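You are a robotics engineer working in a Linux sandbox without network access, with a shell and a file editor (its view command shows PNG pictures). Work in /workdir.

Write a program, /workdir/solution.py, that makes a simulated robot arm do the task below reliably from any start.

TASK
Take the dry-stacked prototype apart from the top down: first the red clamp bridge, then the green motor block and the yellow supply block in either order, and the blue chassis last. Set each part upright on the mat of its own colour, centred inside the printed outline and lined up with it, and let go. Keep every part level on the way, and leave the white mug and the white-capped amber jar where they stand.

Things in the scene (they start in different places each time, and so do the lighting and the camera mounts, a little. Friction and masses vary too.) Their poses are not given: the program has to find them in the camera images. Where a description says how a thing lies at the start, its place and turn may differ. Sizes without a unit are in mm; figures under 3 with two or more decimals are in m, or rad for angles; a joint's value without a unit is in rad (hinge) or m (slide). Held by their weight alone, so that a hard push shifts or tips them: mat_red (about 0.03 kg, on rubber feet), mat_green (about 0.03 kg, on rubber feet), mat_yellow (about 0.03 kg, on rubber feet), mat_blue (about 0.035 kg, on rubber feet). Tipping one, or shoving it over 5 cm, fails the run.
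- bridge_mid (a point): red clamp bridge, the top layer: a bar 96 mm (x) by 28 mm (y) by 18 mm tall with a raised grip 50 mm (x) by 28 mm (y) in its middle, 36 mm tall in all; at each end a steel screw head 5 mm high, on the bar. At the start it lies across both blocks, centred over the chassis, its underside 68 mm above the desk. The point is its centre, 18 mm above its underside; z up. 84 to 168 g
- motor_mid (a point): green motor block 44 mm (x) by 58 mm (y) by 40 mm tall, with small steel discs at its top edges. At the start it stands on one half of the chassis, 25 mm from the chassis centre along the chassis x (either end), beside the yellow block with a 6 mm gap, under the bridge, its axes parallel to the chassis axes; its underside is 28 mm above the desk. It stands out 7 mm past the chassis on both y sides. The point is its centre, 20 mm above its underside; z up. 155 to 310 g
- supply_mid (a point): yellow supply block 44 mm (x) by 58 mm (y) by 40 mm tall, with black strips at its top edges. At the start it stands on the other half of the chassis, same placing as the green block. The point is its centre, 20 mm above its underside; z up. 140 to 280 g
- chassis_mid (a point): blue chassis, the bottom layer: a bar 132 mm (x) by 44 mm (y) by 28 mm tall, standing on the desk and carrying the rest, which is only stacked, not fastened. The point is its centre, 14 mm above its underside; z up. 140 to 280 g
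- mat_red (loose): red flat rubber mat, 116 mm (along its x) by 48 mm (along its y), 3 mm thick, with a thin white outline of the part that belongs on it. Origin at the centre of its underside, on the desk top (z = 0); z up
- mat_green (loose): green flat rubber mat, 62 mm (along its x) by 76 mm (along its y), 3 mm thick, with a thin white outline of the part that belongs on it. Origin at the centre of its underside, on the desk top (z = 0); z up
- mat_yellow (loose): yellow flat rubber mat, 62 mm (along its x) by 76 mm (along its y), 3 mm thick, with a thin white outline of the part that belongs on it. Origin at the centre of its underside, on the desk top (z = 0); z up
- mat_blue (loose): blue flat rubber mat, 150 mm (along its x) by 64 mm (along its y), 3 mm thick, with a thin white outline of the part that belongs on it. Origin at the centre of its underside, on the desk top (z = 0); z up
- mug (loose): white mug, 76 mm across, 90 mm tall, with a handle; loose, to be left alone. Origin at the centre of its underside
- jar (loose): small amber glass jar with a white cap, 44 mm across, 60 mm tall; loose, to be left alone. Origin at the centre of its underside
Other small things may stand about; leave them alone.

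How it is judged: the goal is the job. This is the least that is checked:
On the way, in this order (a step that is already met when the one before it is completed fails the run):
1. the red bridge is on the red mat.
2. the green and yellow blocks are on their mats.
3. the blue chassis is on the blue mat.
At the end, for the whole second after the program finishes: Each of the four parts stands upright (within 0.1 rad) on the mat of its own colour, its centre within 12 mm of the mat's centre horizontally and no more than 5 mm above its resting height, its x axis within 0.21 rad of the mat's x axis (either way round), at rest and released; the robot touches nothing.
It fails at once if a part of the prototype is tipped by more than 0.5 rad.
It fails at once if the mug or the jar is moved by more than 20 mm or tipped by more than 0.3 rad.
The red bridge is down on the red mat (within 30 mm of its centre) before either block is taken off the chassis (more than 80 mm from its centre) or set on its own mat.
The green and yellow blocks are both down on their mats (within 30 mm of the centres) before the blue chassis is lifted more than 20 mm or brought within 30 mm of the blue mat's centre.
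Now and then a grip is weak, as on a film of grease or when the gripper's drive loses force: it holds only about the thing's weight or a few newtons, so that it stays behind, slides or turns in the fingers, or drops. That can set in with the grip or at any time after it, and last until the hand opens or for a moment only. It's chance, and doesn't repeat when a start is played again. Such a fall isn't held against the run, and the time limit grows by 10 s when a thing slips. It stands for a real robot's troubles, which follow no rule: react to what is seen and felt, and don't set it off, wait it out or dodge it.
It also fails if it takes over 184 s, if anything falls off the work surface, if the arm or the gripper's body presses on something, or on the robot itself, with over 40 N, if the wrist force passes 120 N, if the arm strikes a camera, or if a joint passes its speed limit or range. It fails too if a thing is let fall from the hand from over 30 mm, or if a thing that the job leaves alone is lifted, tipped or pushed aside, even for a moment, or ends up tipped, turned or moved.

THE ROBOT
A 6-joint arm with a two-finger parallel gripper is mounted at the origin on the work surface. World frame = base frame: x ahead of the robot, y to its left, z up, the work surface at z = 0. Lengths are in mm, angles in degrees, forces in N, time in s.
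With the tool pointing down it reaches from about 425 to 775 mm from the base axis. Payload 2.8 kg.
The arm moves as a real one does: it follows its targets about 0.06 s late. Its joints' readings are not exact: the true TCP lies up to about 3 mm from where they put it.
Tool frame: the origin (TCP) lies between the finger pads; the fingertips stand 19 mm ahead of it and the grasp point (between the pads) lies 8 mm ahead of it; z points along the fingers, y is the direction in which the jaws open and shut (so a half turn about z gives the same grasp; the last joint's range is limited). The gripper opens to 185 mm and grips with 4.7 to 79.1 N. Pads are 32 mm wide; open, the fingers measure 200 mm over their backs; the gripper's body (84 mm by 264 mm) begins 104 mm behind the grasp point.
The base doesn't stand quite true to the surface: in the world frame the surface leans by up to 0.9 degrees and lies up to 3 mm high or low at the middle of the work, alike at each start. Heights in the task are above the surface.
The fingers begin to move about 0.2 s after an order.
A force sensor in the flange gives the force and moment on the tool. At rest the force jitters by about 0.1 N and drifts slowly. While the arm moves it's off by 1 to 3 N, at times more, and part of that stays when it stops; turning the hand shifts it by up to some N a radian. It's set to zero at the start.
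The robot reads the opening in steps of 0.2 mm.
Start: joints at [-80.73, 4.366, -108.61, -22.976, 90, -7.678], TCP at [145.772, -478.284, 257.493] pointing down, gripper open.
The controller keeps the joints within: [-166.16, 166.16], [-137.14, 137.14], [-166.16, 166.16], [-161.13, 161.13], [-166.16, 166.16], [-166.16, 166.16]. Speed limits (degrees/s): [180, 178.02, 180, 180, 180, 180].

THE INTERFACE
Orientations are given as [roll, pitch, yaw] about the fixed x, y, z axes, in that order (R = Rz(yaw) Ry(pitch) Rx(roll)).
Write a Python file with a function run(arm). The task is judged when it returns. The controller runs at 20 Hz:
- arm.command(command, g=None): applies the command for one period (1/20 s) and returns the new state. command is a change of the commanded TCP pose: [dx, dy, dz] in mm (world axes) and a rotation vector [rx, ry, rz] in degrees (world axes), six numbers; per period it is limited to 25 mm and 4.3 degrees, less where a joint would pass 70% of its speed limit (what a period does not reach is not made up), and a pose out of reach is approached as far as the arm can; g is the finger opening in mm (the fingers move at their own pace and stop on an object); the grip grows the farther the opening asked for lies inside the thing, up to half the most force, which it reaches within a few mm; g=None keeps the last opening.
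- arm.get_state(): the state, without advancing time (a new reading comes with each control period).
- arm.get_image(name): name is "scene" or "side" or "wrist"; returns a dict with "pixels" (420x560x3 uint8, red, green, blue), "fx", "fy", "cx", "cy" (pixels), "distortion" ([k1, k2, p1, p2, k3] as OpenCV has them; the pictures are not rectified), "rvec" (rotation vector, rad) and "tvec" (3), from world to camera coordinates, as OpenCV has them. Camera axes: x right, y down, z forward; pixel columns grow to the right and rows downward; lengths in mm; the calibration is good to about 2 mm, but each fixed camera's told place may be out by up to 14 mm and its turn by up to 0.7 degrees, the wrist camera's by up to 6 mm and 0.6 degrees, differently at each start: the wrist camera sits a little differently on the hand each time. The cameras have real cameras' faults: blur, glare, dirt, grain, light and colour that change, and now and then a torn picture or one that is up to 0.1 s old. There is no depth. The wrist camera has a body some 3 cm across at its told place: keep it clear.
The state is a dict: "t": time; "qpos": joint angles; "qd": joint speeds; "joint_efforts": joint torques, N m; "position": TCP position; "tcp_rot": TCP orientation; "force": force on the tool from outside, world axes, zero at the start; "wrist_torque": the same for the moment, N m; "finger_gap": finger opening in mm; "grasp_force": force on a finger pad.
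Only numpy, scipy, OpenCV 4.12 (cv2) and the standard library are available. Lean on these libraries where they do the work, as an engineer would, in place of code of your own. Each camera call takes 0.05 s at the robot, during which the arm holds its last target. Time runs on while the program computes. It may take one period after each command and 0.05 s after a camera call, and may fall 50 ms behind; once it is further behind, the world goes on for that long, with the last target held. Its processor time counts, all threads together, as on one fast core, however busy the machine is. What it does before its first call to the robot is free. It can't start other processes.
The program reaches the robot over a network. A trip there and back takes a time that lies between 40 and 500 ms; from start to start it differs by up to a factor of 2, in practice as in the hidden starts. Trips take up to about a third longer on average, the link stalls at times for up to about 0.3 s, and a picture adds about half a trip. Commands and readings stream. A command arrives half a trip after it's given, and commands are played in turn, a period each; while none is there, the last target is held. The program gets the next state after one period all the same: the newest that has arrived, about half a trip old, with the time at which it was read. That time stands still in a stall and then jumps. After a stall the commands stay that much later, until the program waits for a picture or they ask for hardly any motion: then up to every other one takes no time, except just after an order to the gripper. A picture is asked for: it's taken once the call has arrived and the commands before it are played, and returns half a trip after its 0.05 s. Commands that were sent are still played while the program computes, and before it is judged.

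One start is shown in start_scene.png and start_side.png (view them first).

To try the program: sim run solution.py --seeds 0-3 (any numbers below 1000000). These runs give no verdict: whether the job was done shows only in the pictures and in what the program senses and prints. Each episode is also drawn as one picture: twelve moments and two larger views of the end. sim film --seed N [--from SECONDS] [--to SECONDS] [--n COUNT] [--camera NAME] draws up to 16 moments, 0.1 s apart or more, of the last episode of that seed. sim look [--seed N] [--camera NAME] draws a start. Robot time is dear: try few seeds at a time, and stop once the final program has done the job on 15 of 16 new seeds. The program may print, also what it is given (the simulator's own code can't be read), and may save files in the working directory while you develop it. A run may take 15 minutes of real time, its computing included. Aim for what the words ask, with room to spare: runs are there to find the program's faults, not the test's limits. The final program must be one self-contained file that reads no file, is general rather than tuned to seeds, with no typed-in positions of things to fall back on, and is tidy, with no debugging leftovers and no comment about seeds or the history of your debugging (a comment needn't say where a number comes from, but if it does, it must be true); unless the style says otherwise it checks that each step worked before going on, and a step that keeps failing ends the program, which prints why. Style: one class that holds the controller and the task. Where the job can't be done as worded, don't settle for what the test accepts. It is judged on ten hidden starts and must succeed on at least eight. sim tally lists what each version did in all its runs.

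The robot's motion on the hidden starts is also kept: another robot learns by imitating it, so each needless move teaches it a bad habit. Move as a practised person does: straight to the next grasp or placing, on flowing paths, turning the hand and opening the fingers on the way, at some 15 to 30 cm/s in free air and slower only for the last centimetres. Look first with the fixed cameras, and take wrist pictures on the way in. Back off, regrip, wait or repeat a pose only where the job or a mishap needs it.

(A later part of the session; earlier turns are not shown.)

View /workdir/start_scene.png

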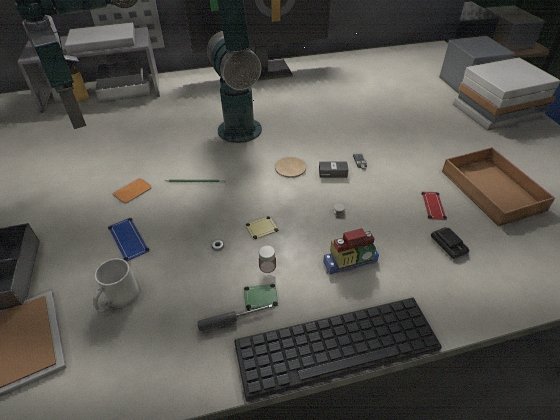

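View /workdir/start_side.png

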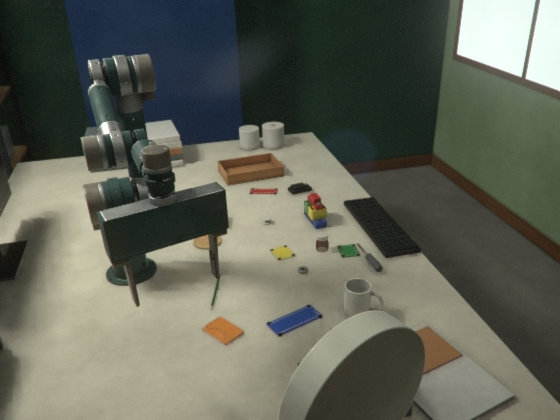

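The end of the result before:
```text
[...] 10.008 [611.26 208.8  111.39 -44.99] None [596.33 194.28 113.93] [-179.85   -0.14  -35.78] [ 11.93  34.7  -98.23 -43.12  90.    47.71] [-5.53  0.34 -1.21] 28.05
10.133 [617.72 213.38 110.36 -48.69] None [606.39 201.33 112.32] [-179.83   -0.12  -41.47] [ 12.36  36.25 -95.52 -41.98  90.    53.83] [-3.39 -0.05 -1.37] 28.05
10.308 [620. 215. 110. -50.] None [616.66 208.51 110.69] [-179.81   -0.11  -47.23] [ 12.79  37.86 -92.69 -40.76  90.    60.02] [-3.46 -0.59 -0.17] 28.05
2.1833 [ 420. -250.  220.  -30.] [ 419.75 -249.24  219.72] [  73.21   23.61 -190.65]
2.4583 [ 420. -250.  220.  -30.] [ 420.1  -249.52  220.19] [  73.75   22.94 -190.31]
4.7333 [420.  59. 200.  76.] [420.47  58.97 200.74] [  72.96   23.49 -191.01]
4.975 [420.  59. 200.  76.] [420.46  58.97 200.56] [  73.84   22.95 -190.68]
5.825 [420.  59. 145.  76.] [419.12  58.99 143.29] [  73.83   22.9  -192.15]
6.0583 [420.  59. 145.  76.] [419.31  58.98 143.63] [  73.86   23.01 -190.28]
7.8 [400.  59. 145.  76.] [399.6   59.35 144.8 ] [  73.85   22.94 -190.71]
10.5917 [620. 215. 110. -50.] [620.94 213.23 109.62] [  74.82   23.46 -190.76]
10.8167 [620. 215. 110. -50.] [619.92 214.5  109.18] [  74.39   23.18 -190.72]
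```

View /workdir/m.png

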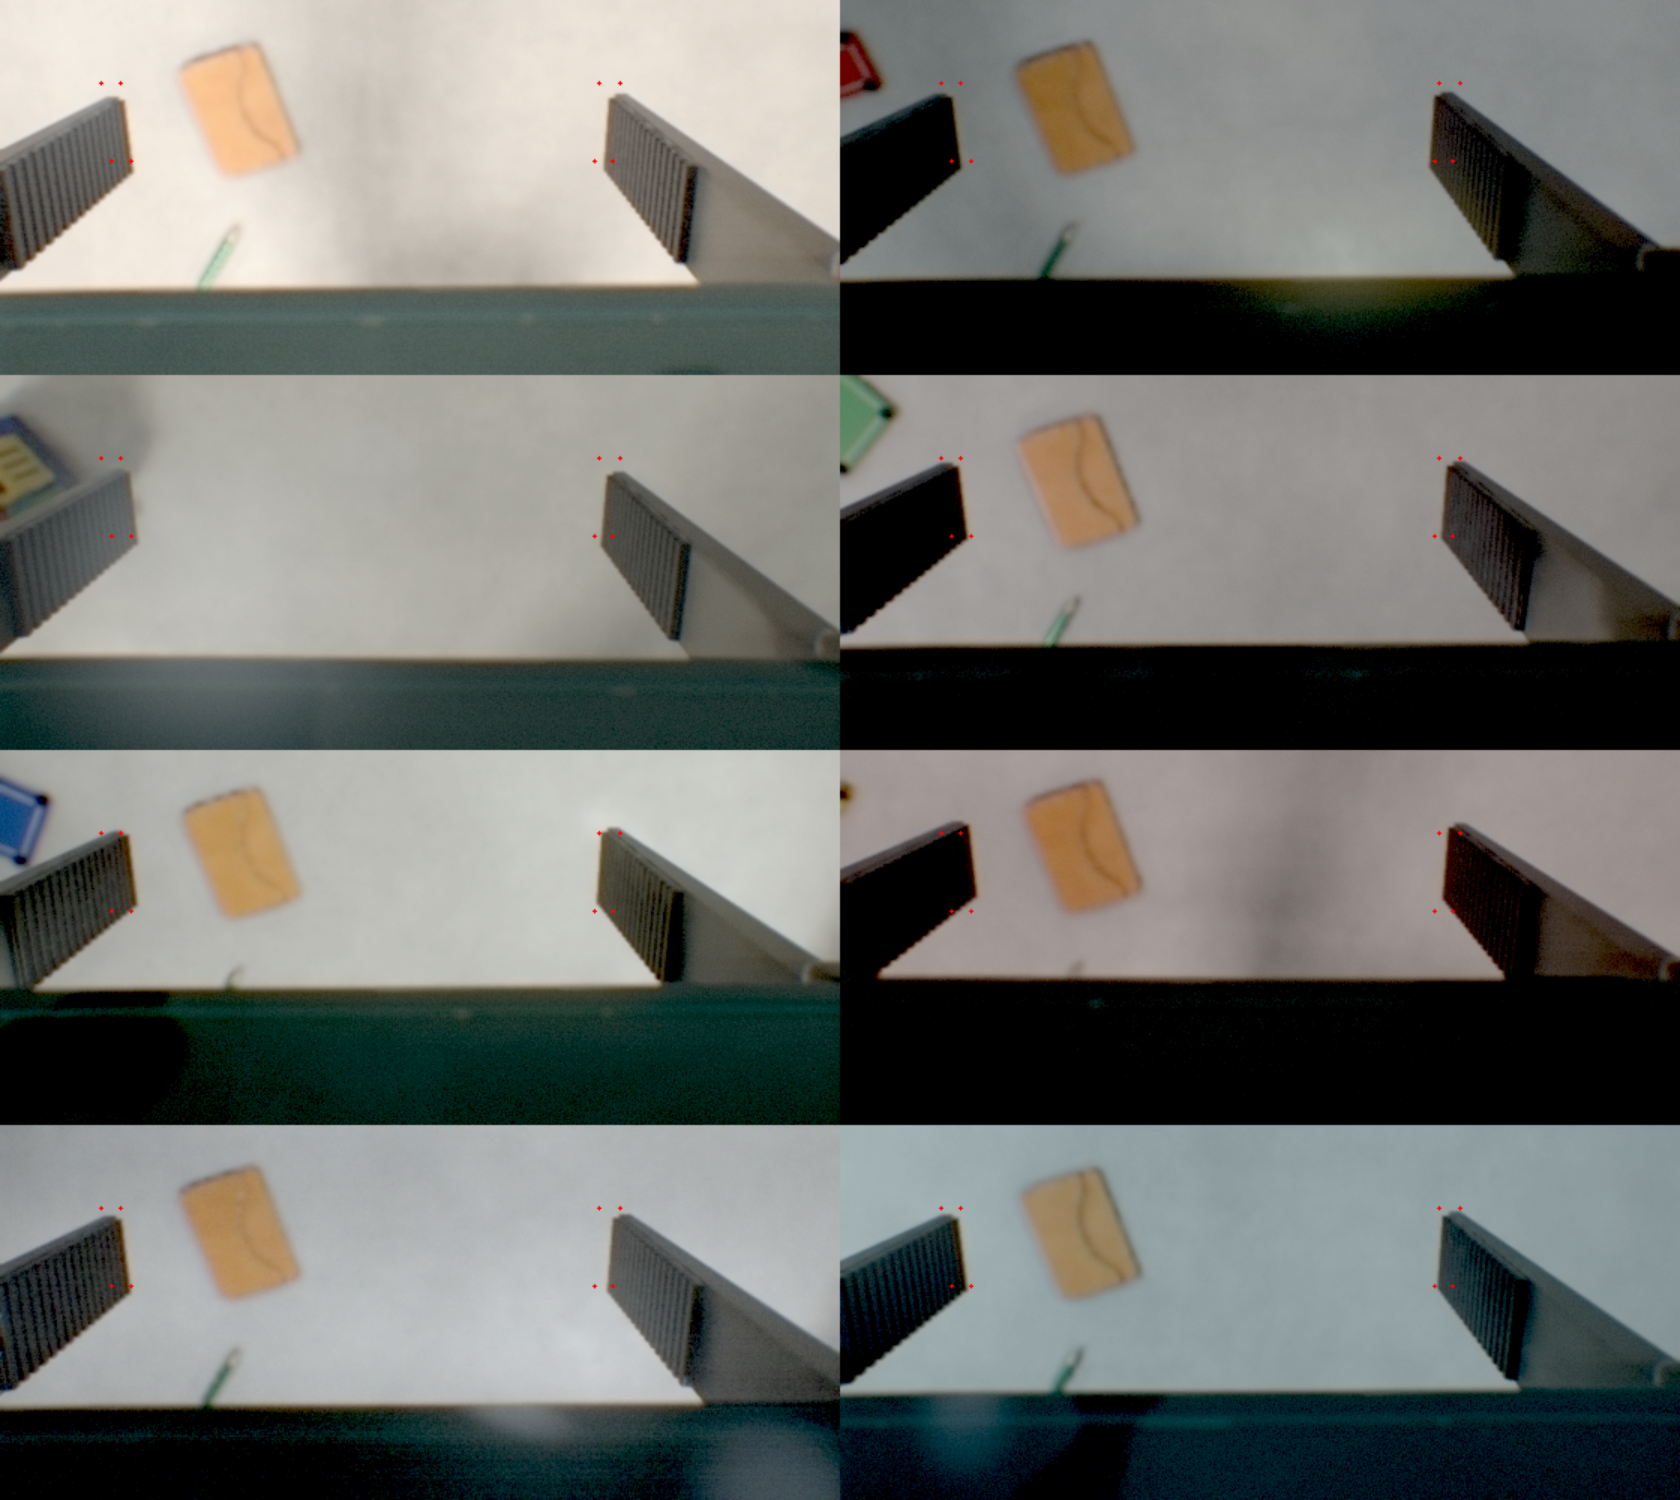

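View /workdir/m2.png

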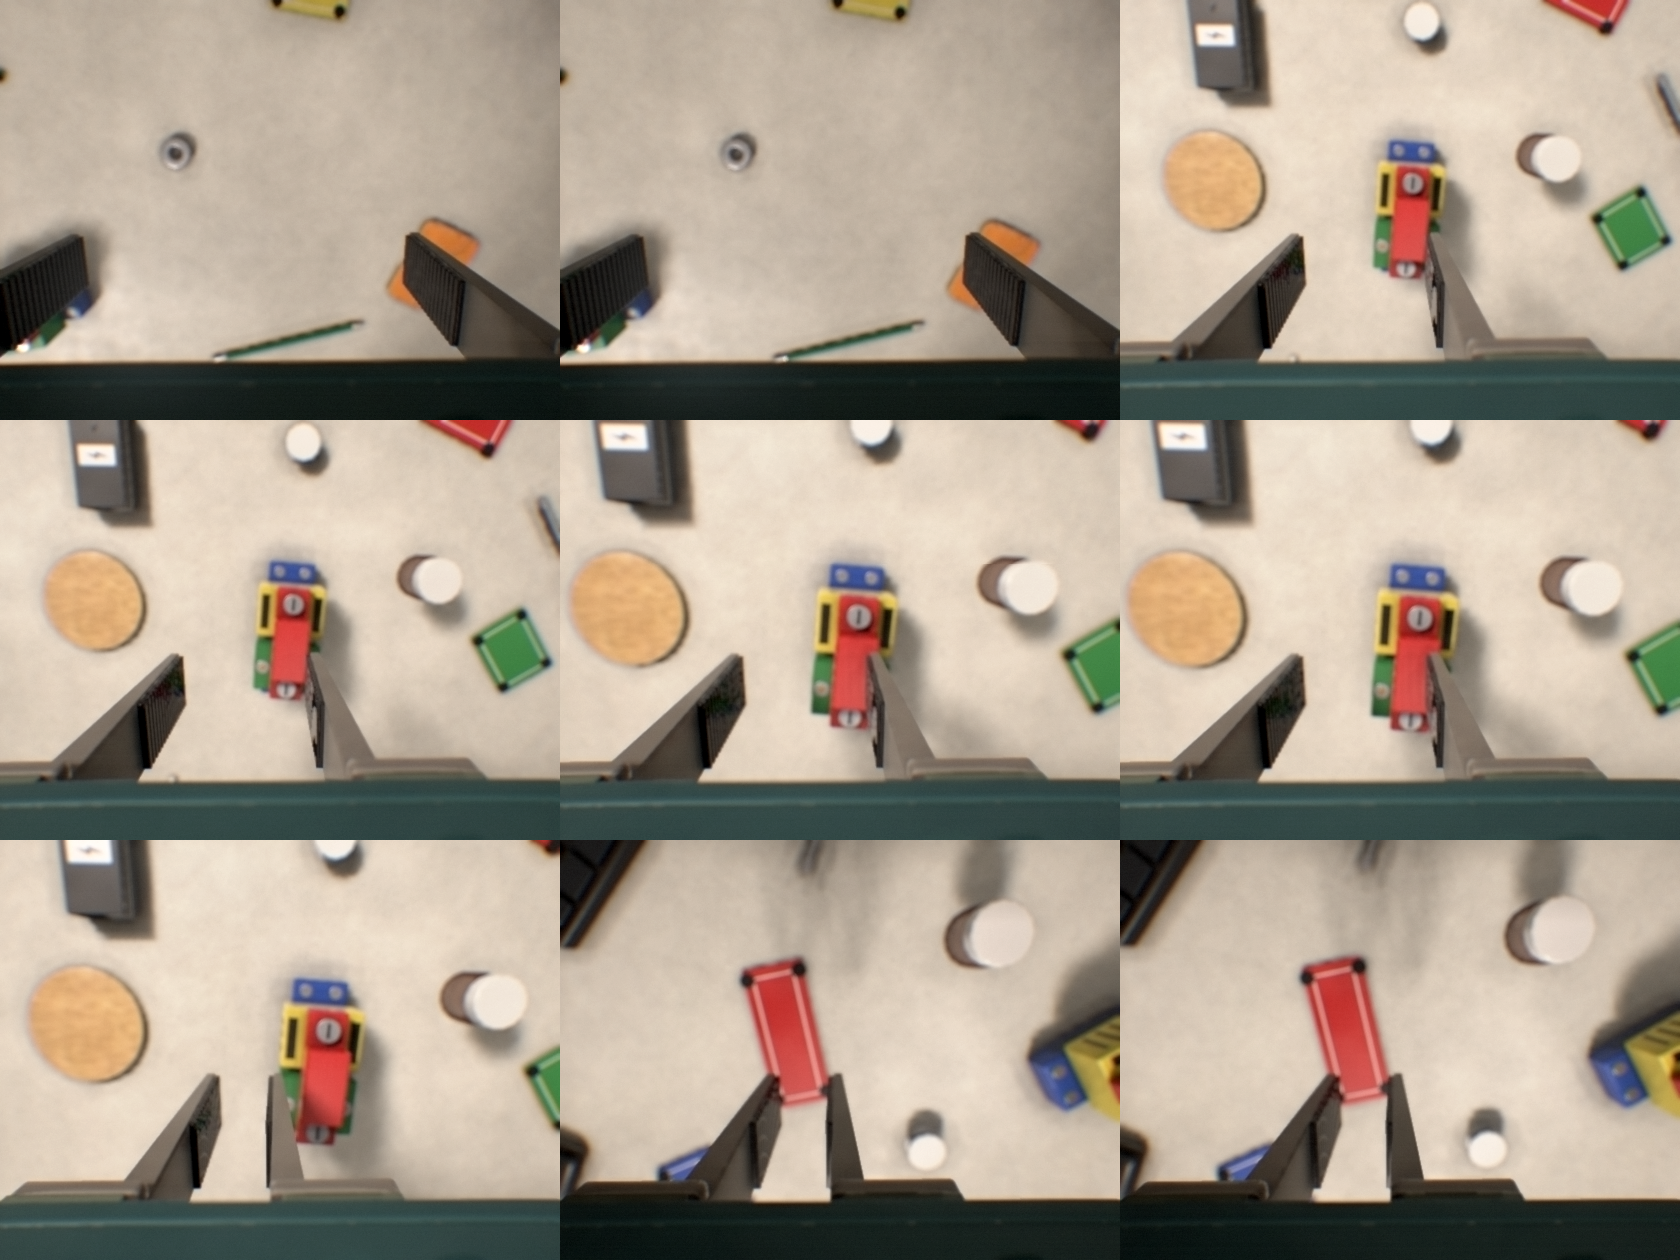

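```bash
cd /workdir; cat > probe2.py <<'E'
import pickle,numpy as np
np.set_printoptions(precision=2,suppress=True,linewidth=200)
def run(arm):
    cur=np.array([145.772, -478.284, 257.493,-73.05]);pics=[]
    def go(p,T,g=None):
        nonlocal cur
        a=cur.copy();n=int(T*20)
        for i in range(1,n+1):
            u=i/n;u=u*u*(3-2*u);q=a+(np.array(p)-a)*u;d=q-cur;cur=q;s=arm.command([*d[:3],0,0,d[3]],g)
        return s
    for x,y in [(370,-470),(720,-270),(410,-120),(740,280),(390,210),(580,490)]:
        yaw=np.degrees(np.arctan2(y,x))
        go([x,y,150,yaw],1.8,30);go([x,y,33,yaw],1.0)
        f0=np.mean([go(cur,.05)['force'][2] for i in range(8)][4:]);L=[]
        for i in range(70):
            s=go(cur-[0,0,.4,0],.05);L.append((cur[2],s['position'][2],s['force'][2]-f0))
            if L[-1][2]>4:break
        for i in range(5):
            s=go(cur,.05);L.append((cur[2],s['position'][2],s['force'][2]-f0))
        print(x,y);print(np.array(L[-10:]).T)
        go([x,y,150,yaw],.8)
E
sim run probe2.py --seeds 0; sim run probe2.py --seeds 2
```

```text
seed 0: ran (39.37 s)
  peaks (forces smoothed over 0.04 s; joint_speed as a share of its limit): {'wrist_N': 98.55, 'joint_speed': 0.47}
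  printed:
    370 -470
    [[22.6  22.2  21.8  21.4  21.   21.   21.   21.   21.   21.  ]
     [24.33 23.85 23.46 23.12 22.97 22.95 22.92 22.88 22.86 22.86]
     [-0.33 -0.45 -0.06 -0.17 15.91 19.9  25.87 33.05 39.52 38.18]]
    720 -270
    [[19.4  19.   18.6  18.2  17.8  17.8  17.8  17.8  17.8  17.8 ]
     [21.05 20.66 20.25 19.98 19.82 19.82 19.79 19.77 19.74 19.75]
     [ 0.18 -0.1   0.34  0.08 10.29  8.66 16.09 18.54 22.49 22.61]]
    410 -120
    [[19.8  19.4  19.   18.6  18.2  18.2  18.2  18.2  18.2  18.2 ]
     [21.45 21.05 20.79 20.25 20.13 20.1  20.05 20.01 19.97 19.97]
     [-0.38 -0.24 -0.24 -0.39 23.27 27.4  38.24 47.72 55.65 52.85]]
    740 280
    [[15.   14.6  14.2  13.8  13.4  13.4  13.4  13.4  13.4  13.4 ]
     [17.65 17.18 16.78 16.65 16.19 16.21 16.18 16.14 16.13 16.14]
     [-0.03 -0.02  0.25  0.22  9.33  9.73 13.29 18.06 19.51 19.1 ]]
    390 210
    [[16.6  16.2  15.8  15.4  15.   15.   15.   15.   15.   15.  ]
     [19.92 19.38 18.98 18.71 18.21 18.12 18.13 18.13 18.13 18.01]
     [ 0.85  0.74  0.81  1.18  6.9  26.67 27.02 27.02 27.02 62.82]]
    580 490
    [[14.6  14.2  13.8  13.4  13.   13.   13.   13.   13.   13.  ]
     [17.31 16.78 16.45 16.04 15.77 15.77 15.78 15.75 15.74 15.7 ]
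     [ 0.53  0.49  0.6   0.84 11.05 12.39 11.15 19.69 21.62 28.64]]
seed 0 drawn, picture: /workdir/pics/film_10_0.png
1 run
seed 2: ran (39.48 s)
  peaks (forces smoothed over 0.04 s; joint_speed as a share of its limit): {'wrist_N': 75.34, 'joint_speed': 0.47}
  printed:
    370 -470
    [[22.6  22.2  21.8  21.4  21.   21.   21.   21.   21.   21.  ]
     [24.74 24.2  23.79 23.33 23.01 22.96 22.95 22.94 22.94 22.94]
     [ 0.68  0.86  1.09  1.33  9.24 18.92 20.14 23.08 23.08 23.08]]
    720 -270
    [[18.6  18.2  17.8  17.4  17.   17.   17.   17.   17.   17.  ]
     [20.92 20.72 20.39 20.12 19.81 19.81 19.79 19.74 19.72 19.69]
     [ 0.77  0.82  0.64  0.95 12.   11.75 14.2  23.49 28.15 31.82]]
    410 -120
    [[19.4  19.   18.6  18.2  17.8  17.8  17.8  17.8  17.8  17.8 ]
     [21.65 21.65 21.65 20.24 20.19 20.21 20.16 20.1  20.08 20.03]
     [ 0.06  0.06  0.06  0.11 10.41  6.41 15.29 29.48 32.99 44.39]]
    740 280
    [[15.4  15.   14.6  14.2  13.8  13.8  13.8  13.8  13.8  13.8 ]
     [17.38 17.25 16.85 16.26 16.19 16.2  16.17 16.13 16.12 16.08]
     [ 0.77  0.85  0.76  2.43  9.84 10.3  15.26 20.13 22.72 27.4 ]]
    390 210
    [[17.4  17.   16.6  16.2  15.8  15.8  15.8  15.8  15.8  15.8 ]
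     [19.45 18.98 18.65 18.25 18.12 18.1  18.07 18.04 18.01 18.  ]
     [ 0.51  0.54  0.88  1.67 26.1  30.5  42.54 52.4  62.7  69.11]]
    580 490
    [[15.   14.6  14.2  13.8  13.4  13.4  13.4  13.4  13.4  13.4 ]
     [17.44 16.85 16.46 16.04 15.82 15.77 15.77 15.73 15.72 15.7 ]
     [ 0.75  0.66  0.91  0.76  6.47 12.27 14.02 20.84 23.9  28.91]]
seed 2 drawn, picture: /workdir/pics/film_11_2.png
1 run
```

```bash
cd /workdir; python3 -c "
import numpy as np
P=np.array([(370,-470,4.05),(720,-270,.9),(410,-120,1.25),(740,280,-2.75),(390,210,-.8),(580,490,-3.15)])
A=np.c_[np.ones(6),P[:,:2]];w=np.linalg.lstsq(A,P[:,2])[0];print(w,A@w-P[:,2])"
cat > t3.py <<'E'
import pickle,cv2,numpy as np
log,pics=pickle.load(open('data/p1.pkl','rb'))
a=pics[5][0]['pixels'][130:330,220:370,::-1];b=pics[6][0]['pixels'][130:330,190:380,::-1]
cv2.imwrite('m.png',cv2.resize(np.hstack([a,b]),None,fx=4.5,fy=4.5,interpolation=cv2.INTER_CUBIC))
for cam in('scene','side'):
 for s in range(8):
  im=pickle.load(open(f'data/s{s}.pkl','rb'))[cam][0]['pixels'].astype('f')
  I=im[150:310,90:470] if cam=='scene' else im[175:340,230:380]
  I=I/np.median(I.reshape(-1,3),0);h=cv2.cvtColor(cv2.GaussianBlur(I,(0,0),.7),cv2.COLOR_RGB2HSV)
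  m=(h[...,1]>.25)&(h[...,1]*h[...,2]>.12);n,l,st,c=cv2.connectedComponentsWithStats(m.astype('u1'))
  print(cam,s,[(int(st[i,4]),*[round(float(np.median(x)),2) for x in (((h[...,0][l==i]+30)%360-30).round(),h[...,1][l==i],h[...,2][l==i])]) for i in range(1,n) if st[i,4]>70])
E
python3 t3.py
```

View /workdir/m.png

```text
[ 2.49922791 -0.00458403 -0.00650524] [-0.18940039  0.05514075  0.15040418  0.03557783  0.14535541 -0.19707778]
scene 0 [(405, 33.0, 0.3, 1.04), (894, 25.0, 0.3, 0.68), (514, 26.0, 0.54, 1.0), (599, 1.0, 0.41, 0.65), (106, 222.0, 0.33, 0.51), (89, 229.0, 0.35, 0.78), (703, 229.0, 0.32, 1.13), (516, -4.0, 0.33, 1.01), (462, 53.0, 0.44, 1.0), (422, 136.0, 0.36, 0.78)]
scene 1 [(1201, 26.0, 0.35, 0.57), (215, 34.0, 0.26, 1.08), (630, 226.0, 0.37, 1.0), (526, 27.0, 0.55, 0.93), (368, 55.0, 0.37, 1.11), (261, 0.0, 0.33, 0.65), (582, 0.0, 0.47, 0.8), (138, 143.0, 0.32, 0.42), (134, 225.0, 0.39, 0.51), (513, 132.0, 0.36, 0.7)]
scene 2 [(454, 35.0, 0.36, 0.95), (663, 37.0, 0.41, 0.66), (384, 15.0, 0.48, 0.93), (1035, 47.0, 0.41, 0.63), (701, 236.0, 0.39, 0.77), (388, 43.0, 0.31, 0.57), (396, 98.0, 0.36, 0.78), (531, 46.0, 0.47, 0.96), (137, 26.0, 0.28, 0.63), (113, 42.0, 0.3, 0.45)]
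scene 3 [(434, 35.0, 0.32, 0.97), (631, 30.0, 0.53, 0.85), (871, 28.0, 0.4, 0.6), (496, 28.0, 0.55, 0.99), (122, 244.5, 0.34, 0.73), (405, 43.0, 0.47, 1.07), (570, 30.0, 0.35, 0.53), (408, 135.0, 0.44, 0.73), (866, 237.0, 0.41, 0.88), (736, -1.0, 0.49, 0.91), (363, 30.0, 0.31, 0.49)]
scene 4 [(1214, 31.0, 0.35, 0.61), (396, 38.0, 0.29, 0.91), (478, 27.0, 0.42, 1.31), (400, 0.0, 0.48, 0.94), (618, 19.0, 0.39, 0.6), (819, 225.0, 0.36, 0.73), (127, 226.0, 0.39, 0.5), (361, 133.0, 0.38, 0.64), (411, 48.0, 0.28, 1.17)]
scene 5 [(1049, 32.0, 0.39, 0.59), (437, 34.0, 0.32, 0.96), (518, 27.0, 0.56, 0.9), (230, 136.0, 0.37, 0.82), (484, 0.0, 0.54, 0.86), (978, 227.0, 0.4, 0.93), (479, 47.0, 0.48, 0.94), (1151, 46.0, 0.46, 0.56)]
scene 6 [(1176, 33.0, 0.35, 0.57), (504, 27.0, 0.51, 1.1), (224, 134.0, 0.37, 0.8), (101, 0.0, 0.26, 0.96), (1037, 41.0, 0.43, 0.52), (478, 50.0, 0.44, 1.01), (1024, 227.0, 0.38, 0.75)]
scene 7 [(440, 34.0, 0.32, 0.88), (627, 199.0, 0.4, 0.7), (521, 32.0, 0.29, 0.56), (525, 27.0, 0.54, 0.9), (796, 225.0, 0.56, 0.87), (399, 51.0, 0.47, 1.02), (637, -2.0, 0.51, 0.88), (506, 136.0, 0.41, 0.78)]
side 0 [(120, 31.0, 0.54, 0.54), (228, 228.0, 0.47, 0.99), (176, 2.0, 0.49, 0.95), (383, 40.0, 0.45, 0.53), (100, 233.0, 0.48, 0.49), (144, 129.0, 0.42, 0.7), (265, 53.0, 0.49, 1.0), (73, 25.0, 0.44, 1.02)]
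side 1 [(196, 30.0, 0.51, 0.54), (668, 55.0, 0.5, 0.53), (266, 224.0, 0.54, 0.94), (207, 56.0, 0.49, 1.08), (212, 129.0, 0.48, 0.63), (433, 2.0, 0.56, 0.81), (186, 28.0, 0.63, 0.98)]
side 2 [(104, 1.0, 0.37, 0.88), (542, 26.5, 0.56, 0.4), (236, 47.0, 0.31, 1.09)]
side 3 [(657, 34.0, 0.64, 0.47), (258, 230.0, 0.4, 0.96), (74, 26.0, 0.44, 0.46), (209, 44.0, 0.46, 1.07), (176, -2.0, 0.28, 1.09), (289, 129.0, 0.34, 0.8), (200, 28.0, 0.61, 0.97)]
side 4 [(118, 28.0, 0.62, 0.65), (164, 8.0, 0.5, 0.44), (168, 6.0, 0.55, 0.98), (364, 22.0, 0.75, 0.21), (84, 18.0, 0.41, 0.48), (127, 95.0, 0.45, 0.57), (773, 16.0, 0.62, 0.54), (108, 21.0, 0.49, 0.45), (255, 51.0, 0.55, 0.97), (643, 242.0, 0.47, 0.6), (223, 30.0, 0.67, 1.28)]
side 5 [(465, 31.0, 0.53, 0.6), (74, 128.0, 0.36, 0.85), (262, 227.0, 0.51, 0.85), (729, 31.0, 0.57, 0.56), (260, 2.0, 0.49, 0.91), (359, 48.0, 0.48, 0.98), (171, 30.0, 0.34, 1.02)]
side 6 [(303, 33.0, 0.58, 0.62), (171, 17.0, 0.61, 0.39), (106, 101.0, 0.44, 0.83), (175, 9.0, 0.73, 0.21), (157, 48.0, 0.55, 1.07), (109, 16.0, 0.47, 0.46), (311, 9.0, 0.58, 0.8), (1089, 45.0, 0.65, 0.47), (132, 29.0, 0.64, 1.12)]
side 7 [(270, 35.0, 0.53, 0.67), (178, 42.0, 0.51, 0.49), (161, 43.0, 0.33, 0.44), (140, 53.0, 0.46, 1.03), (76, 31.0, 0.36, 0.62), (327, 235.0, 0.44, 0.86), (170, 109.5, 0.37, 0.8), (351, 7.0, 0.55, 0.9), (354, 27.0, 0.63, 0.92)]
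```

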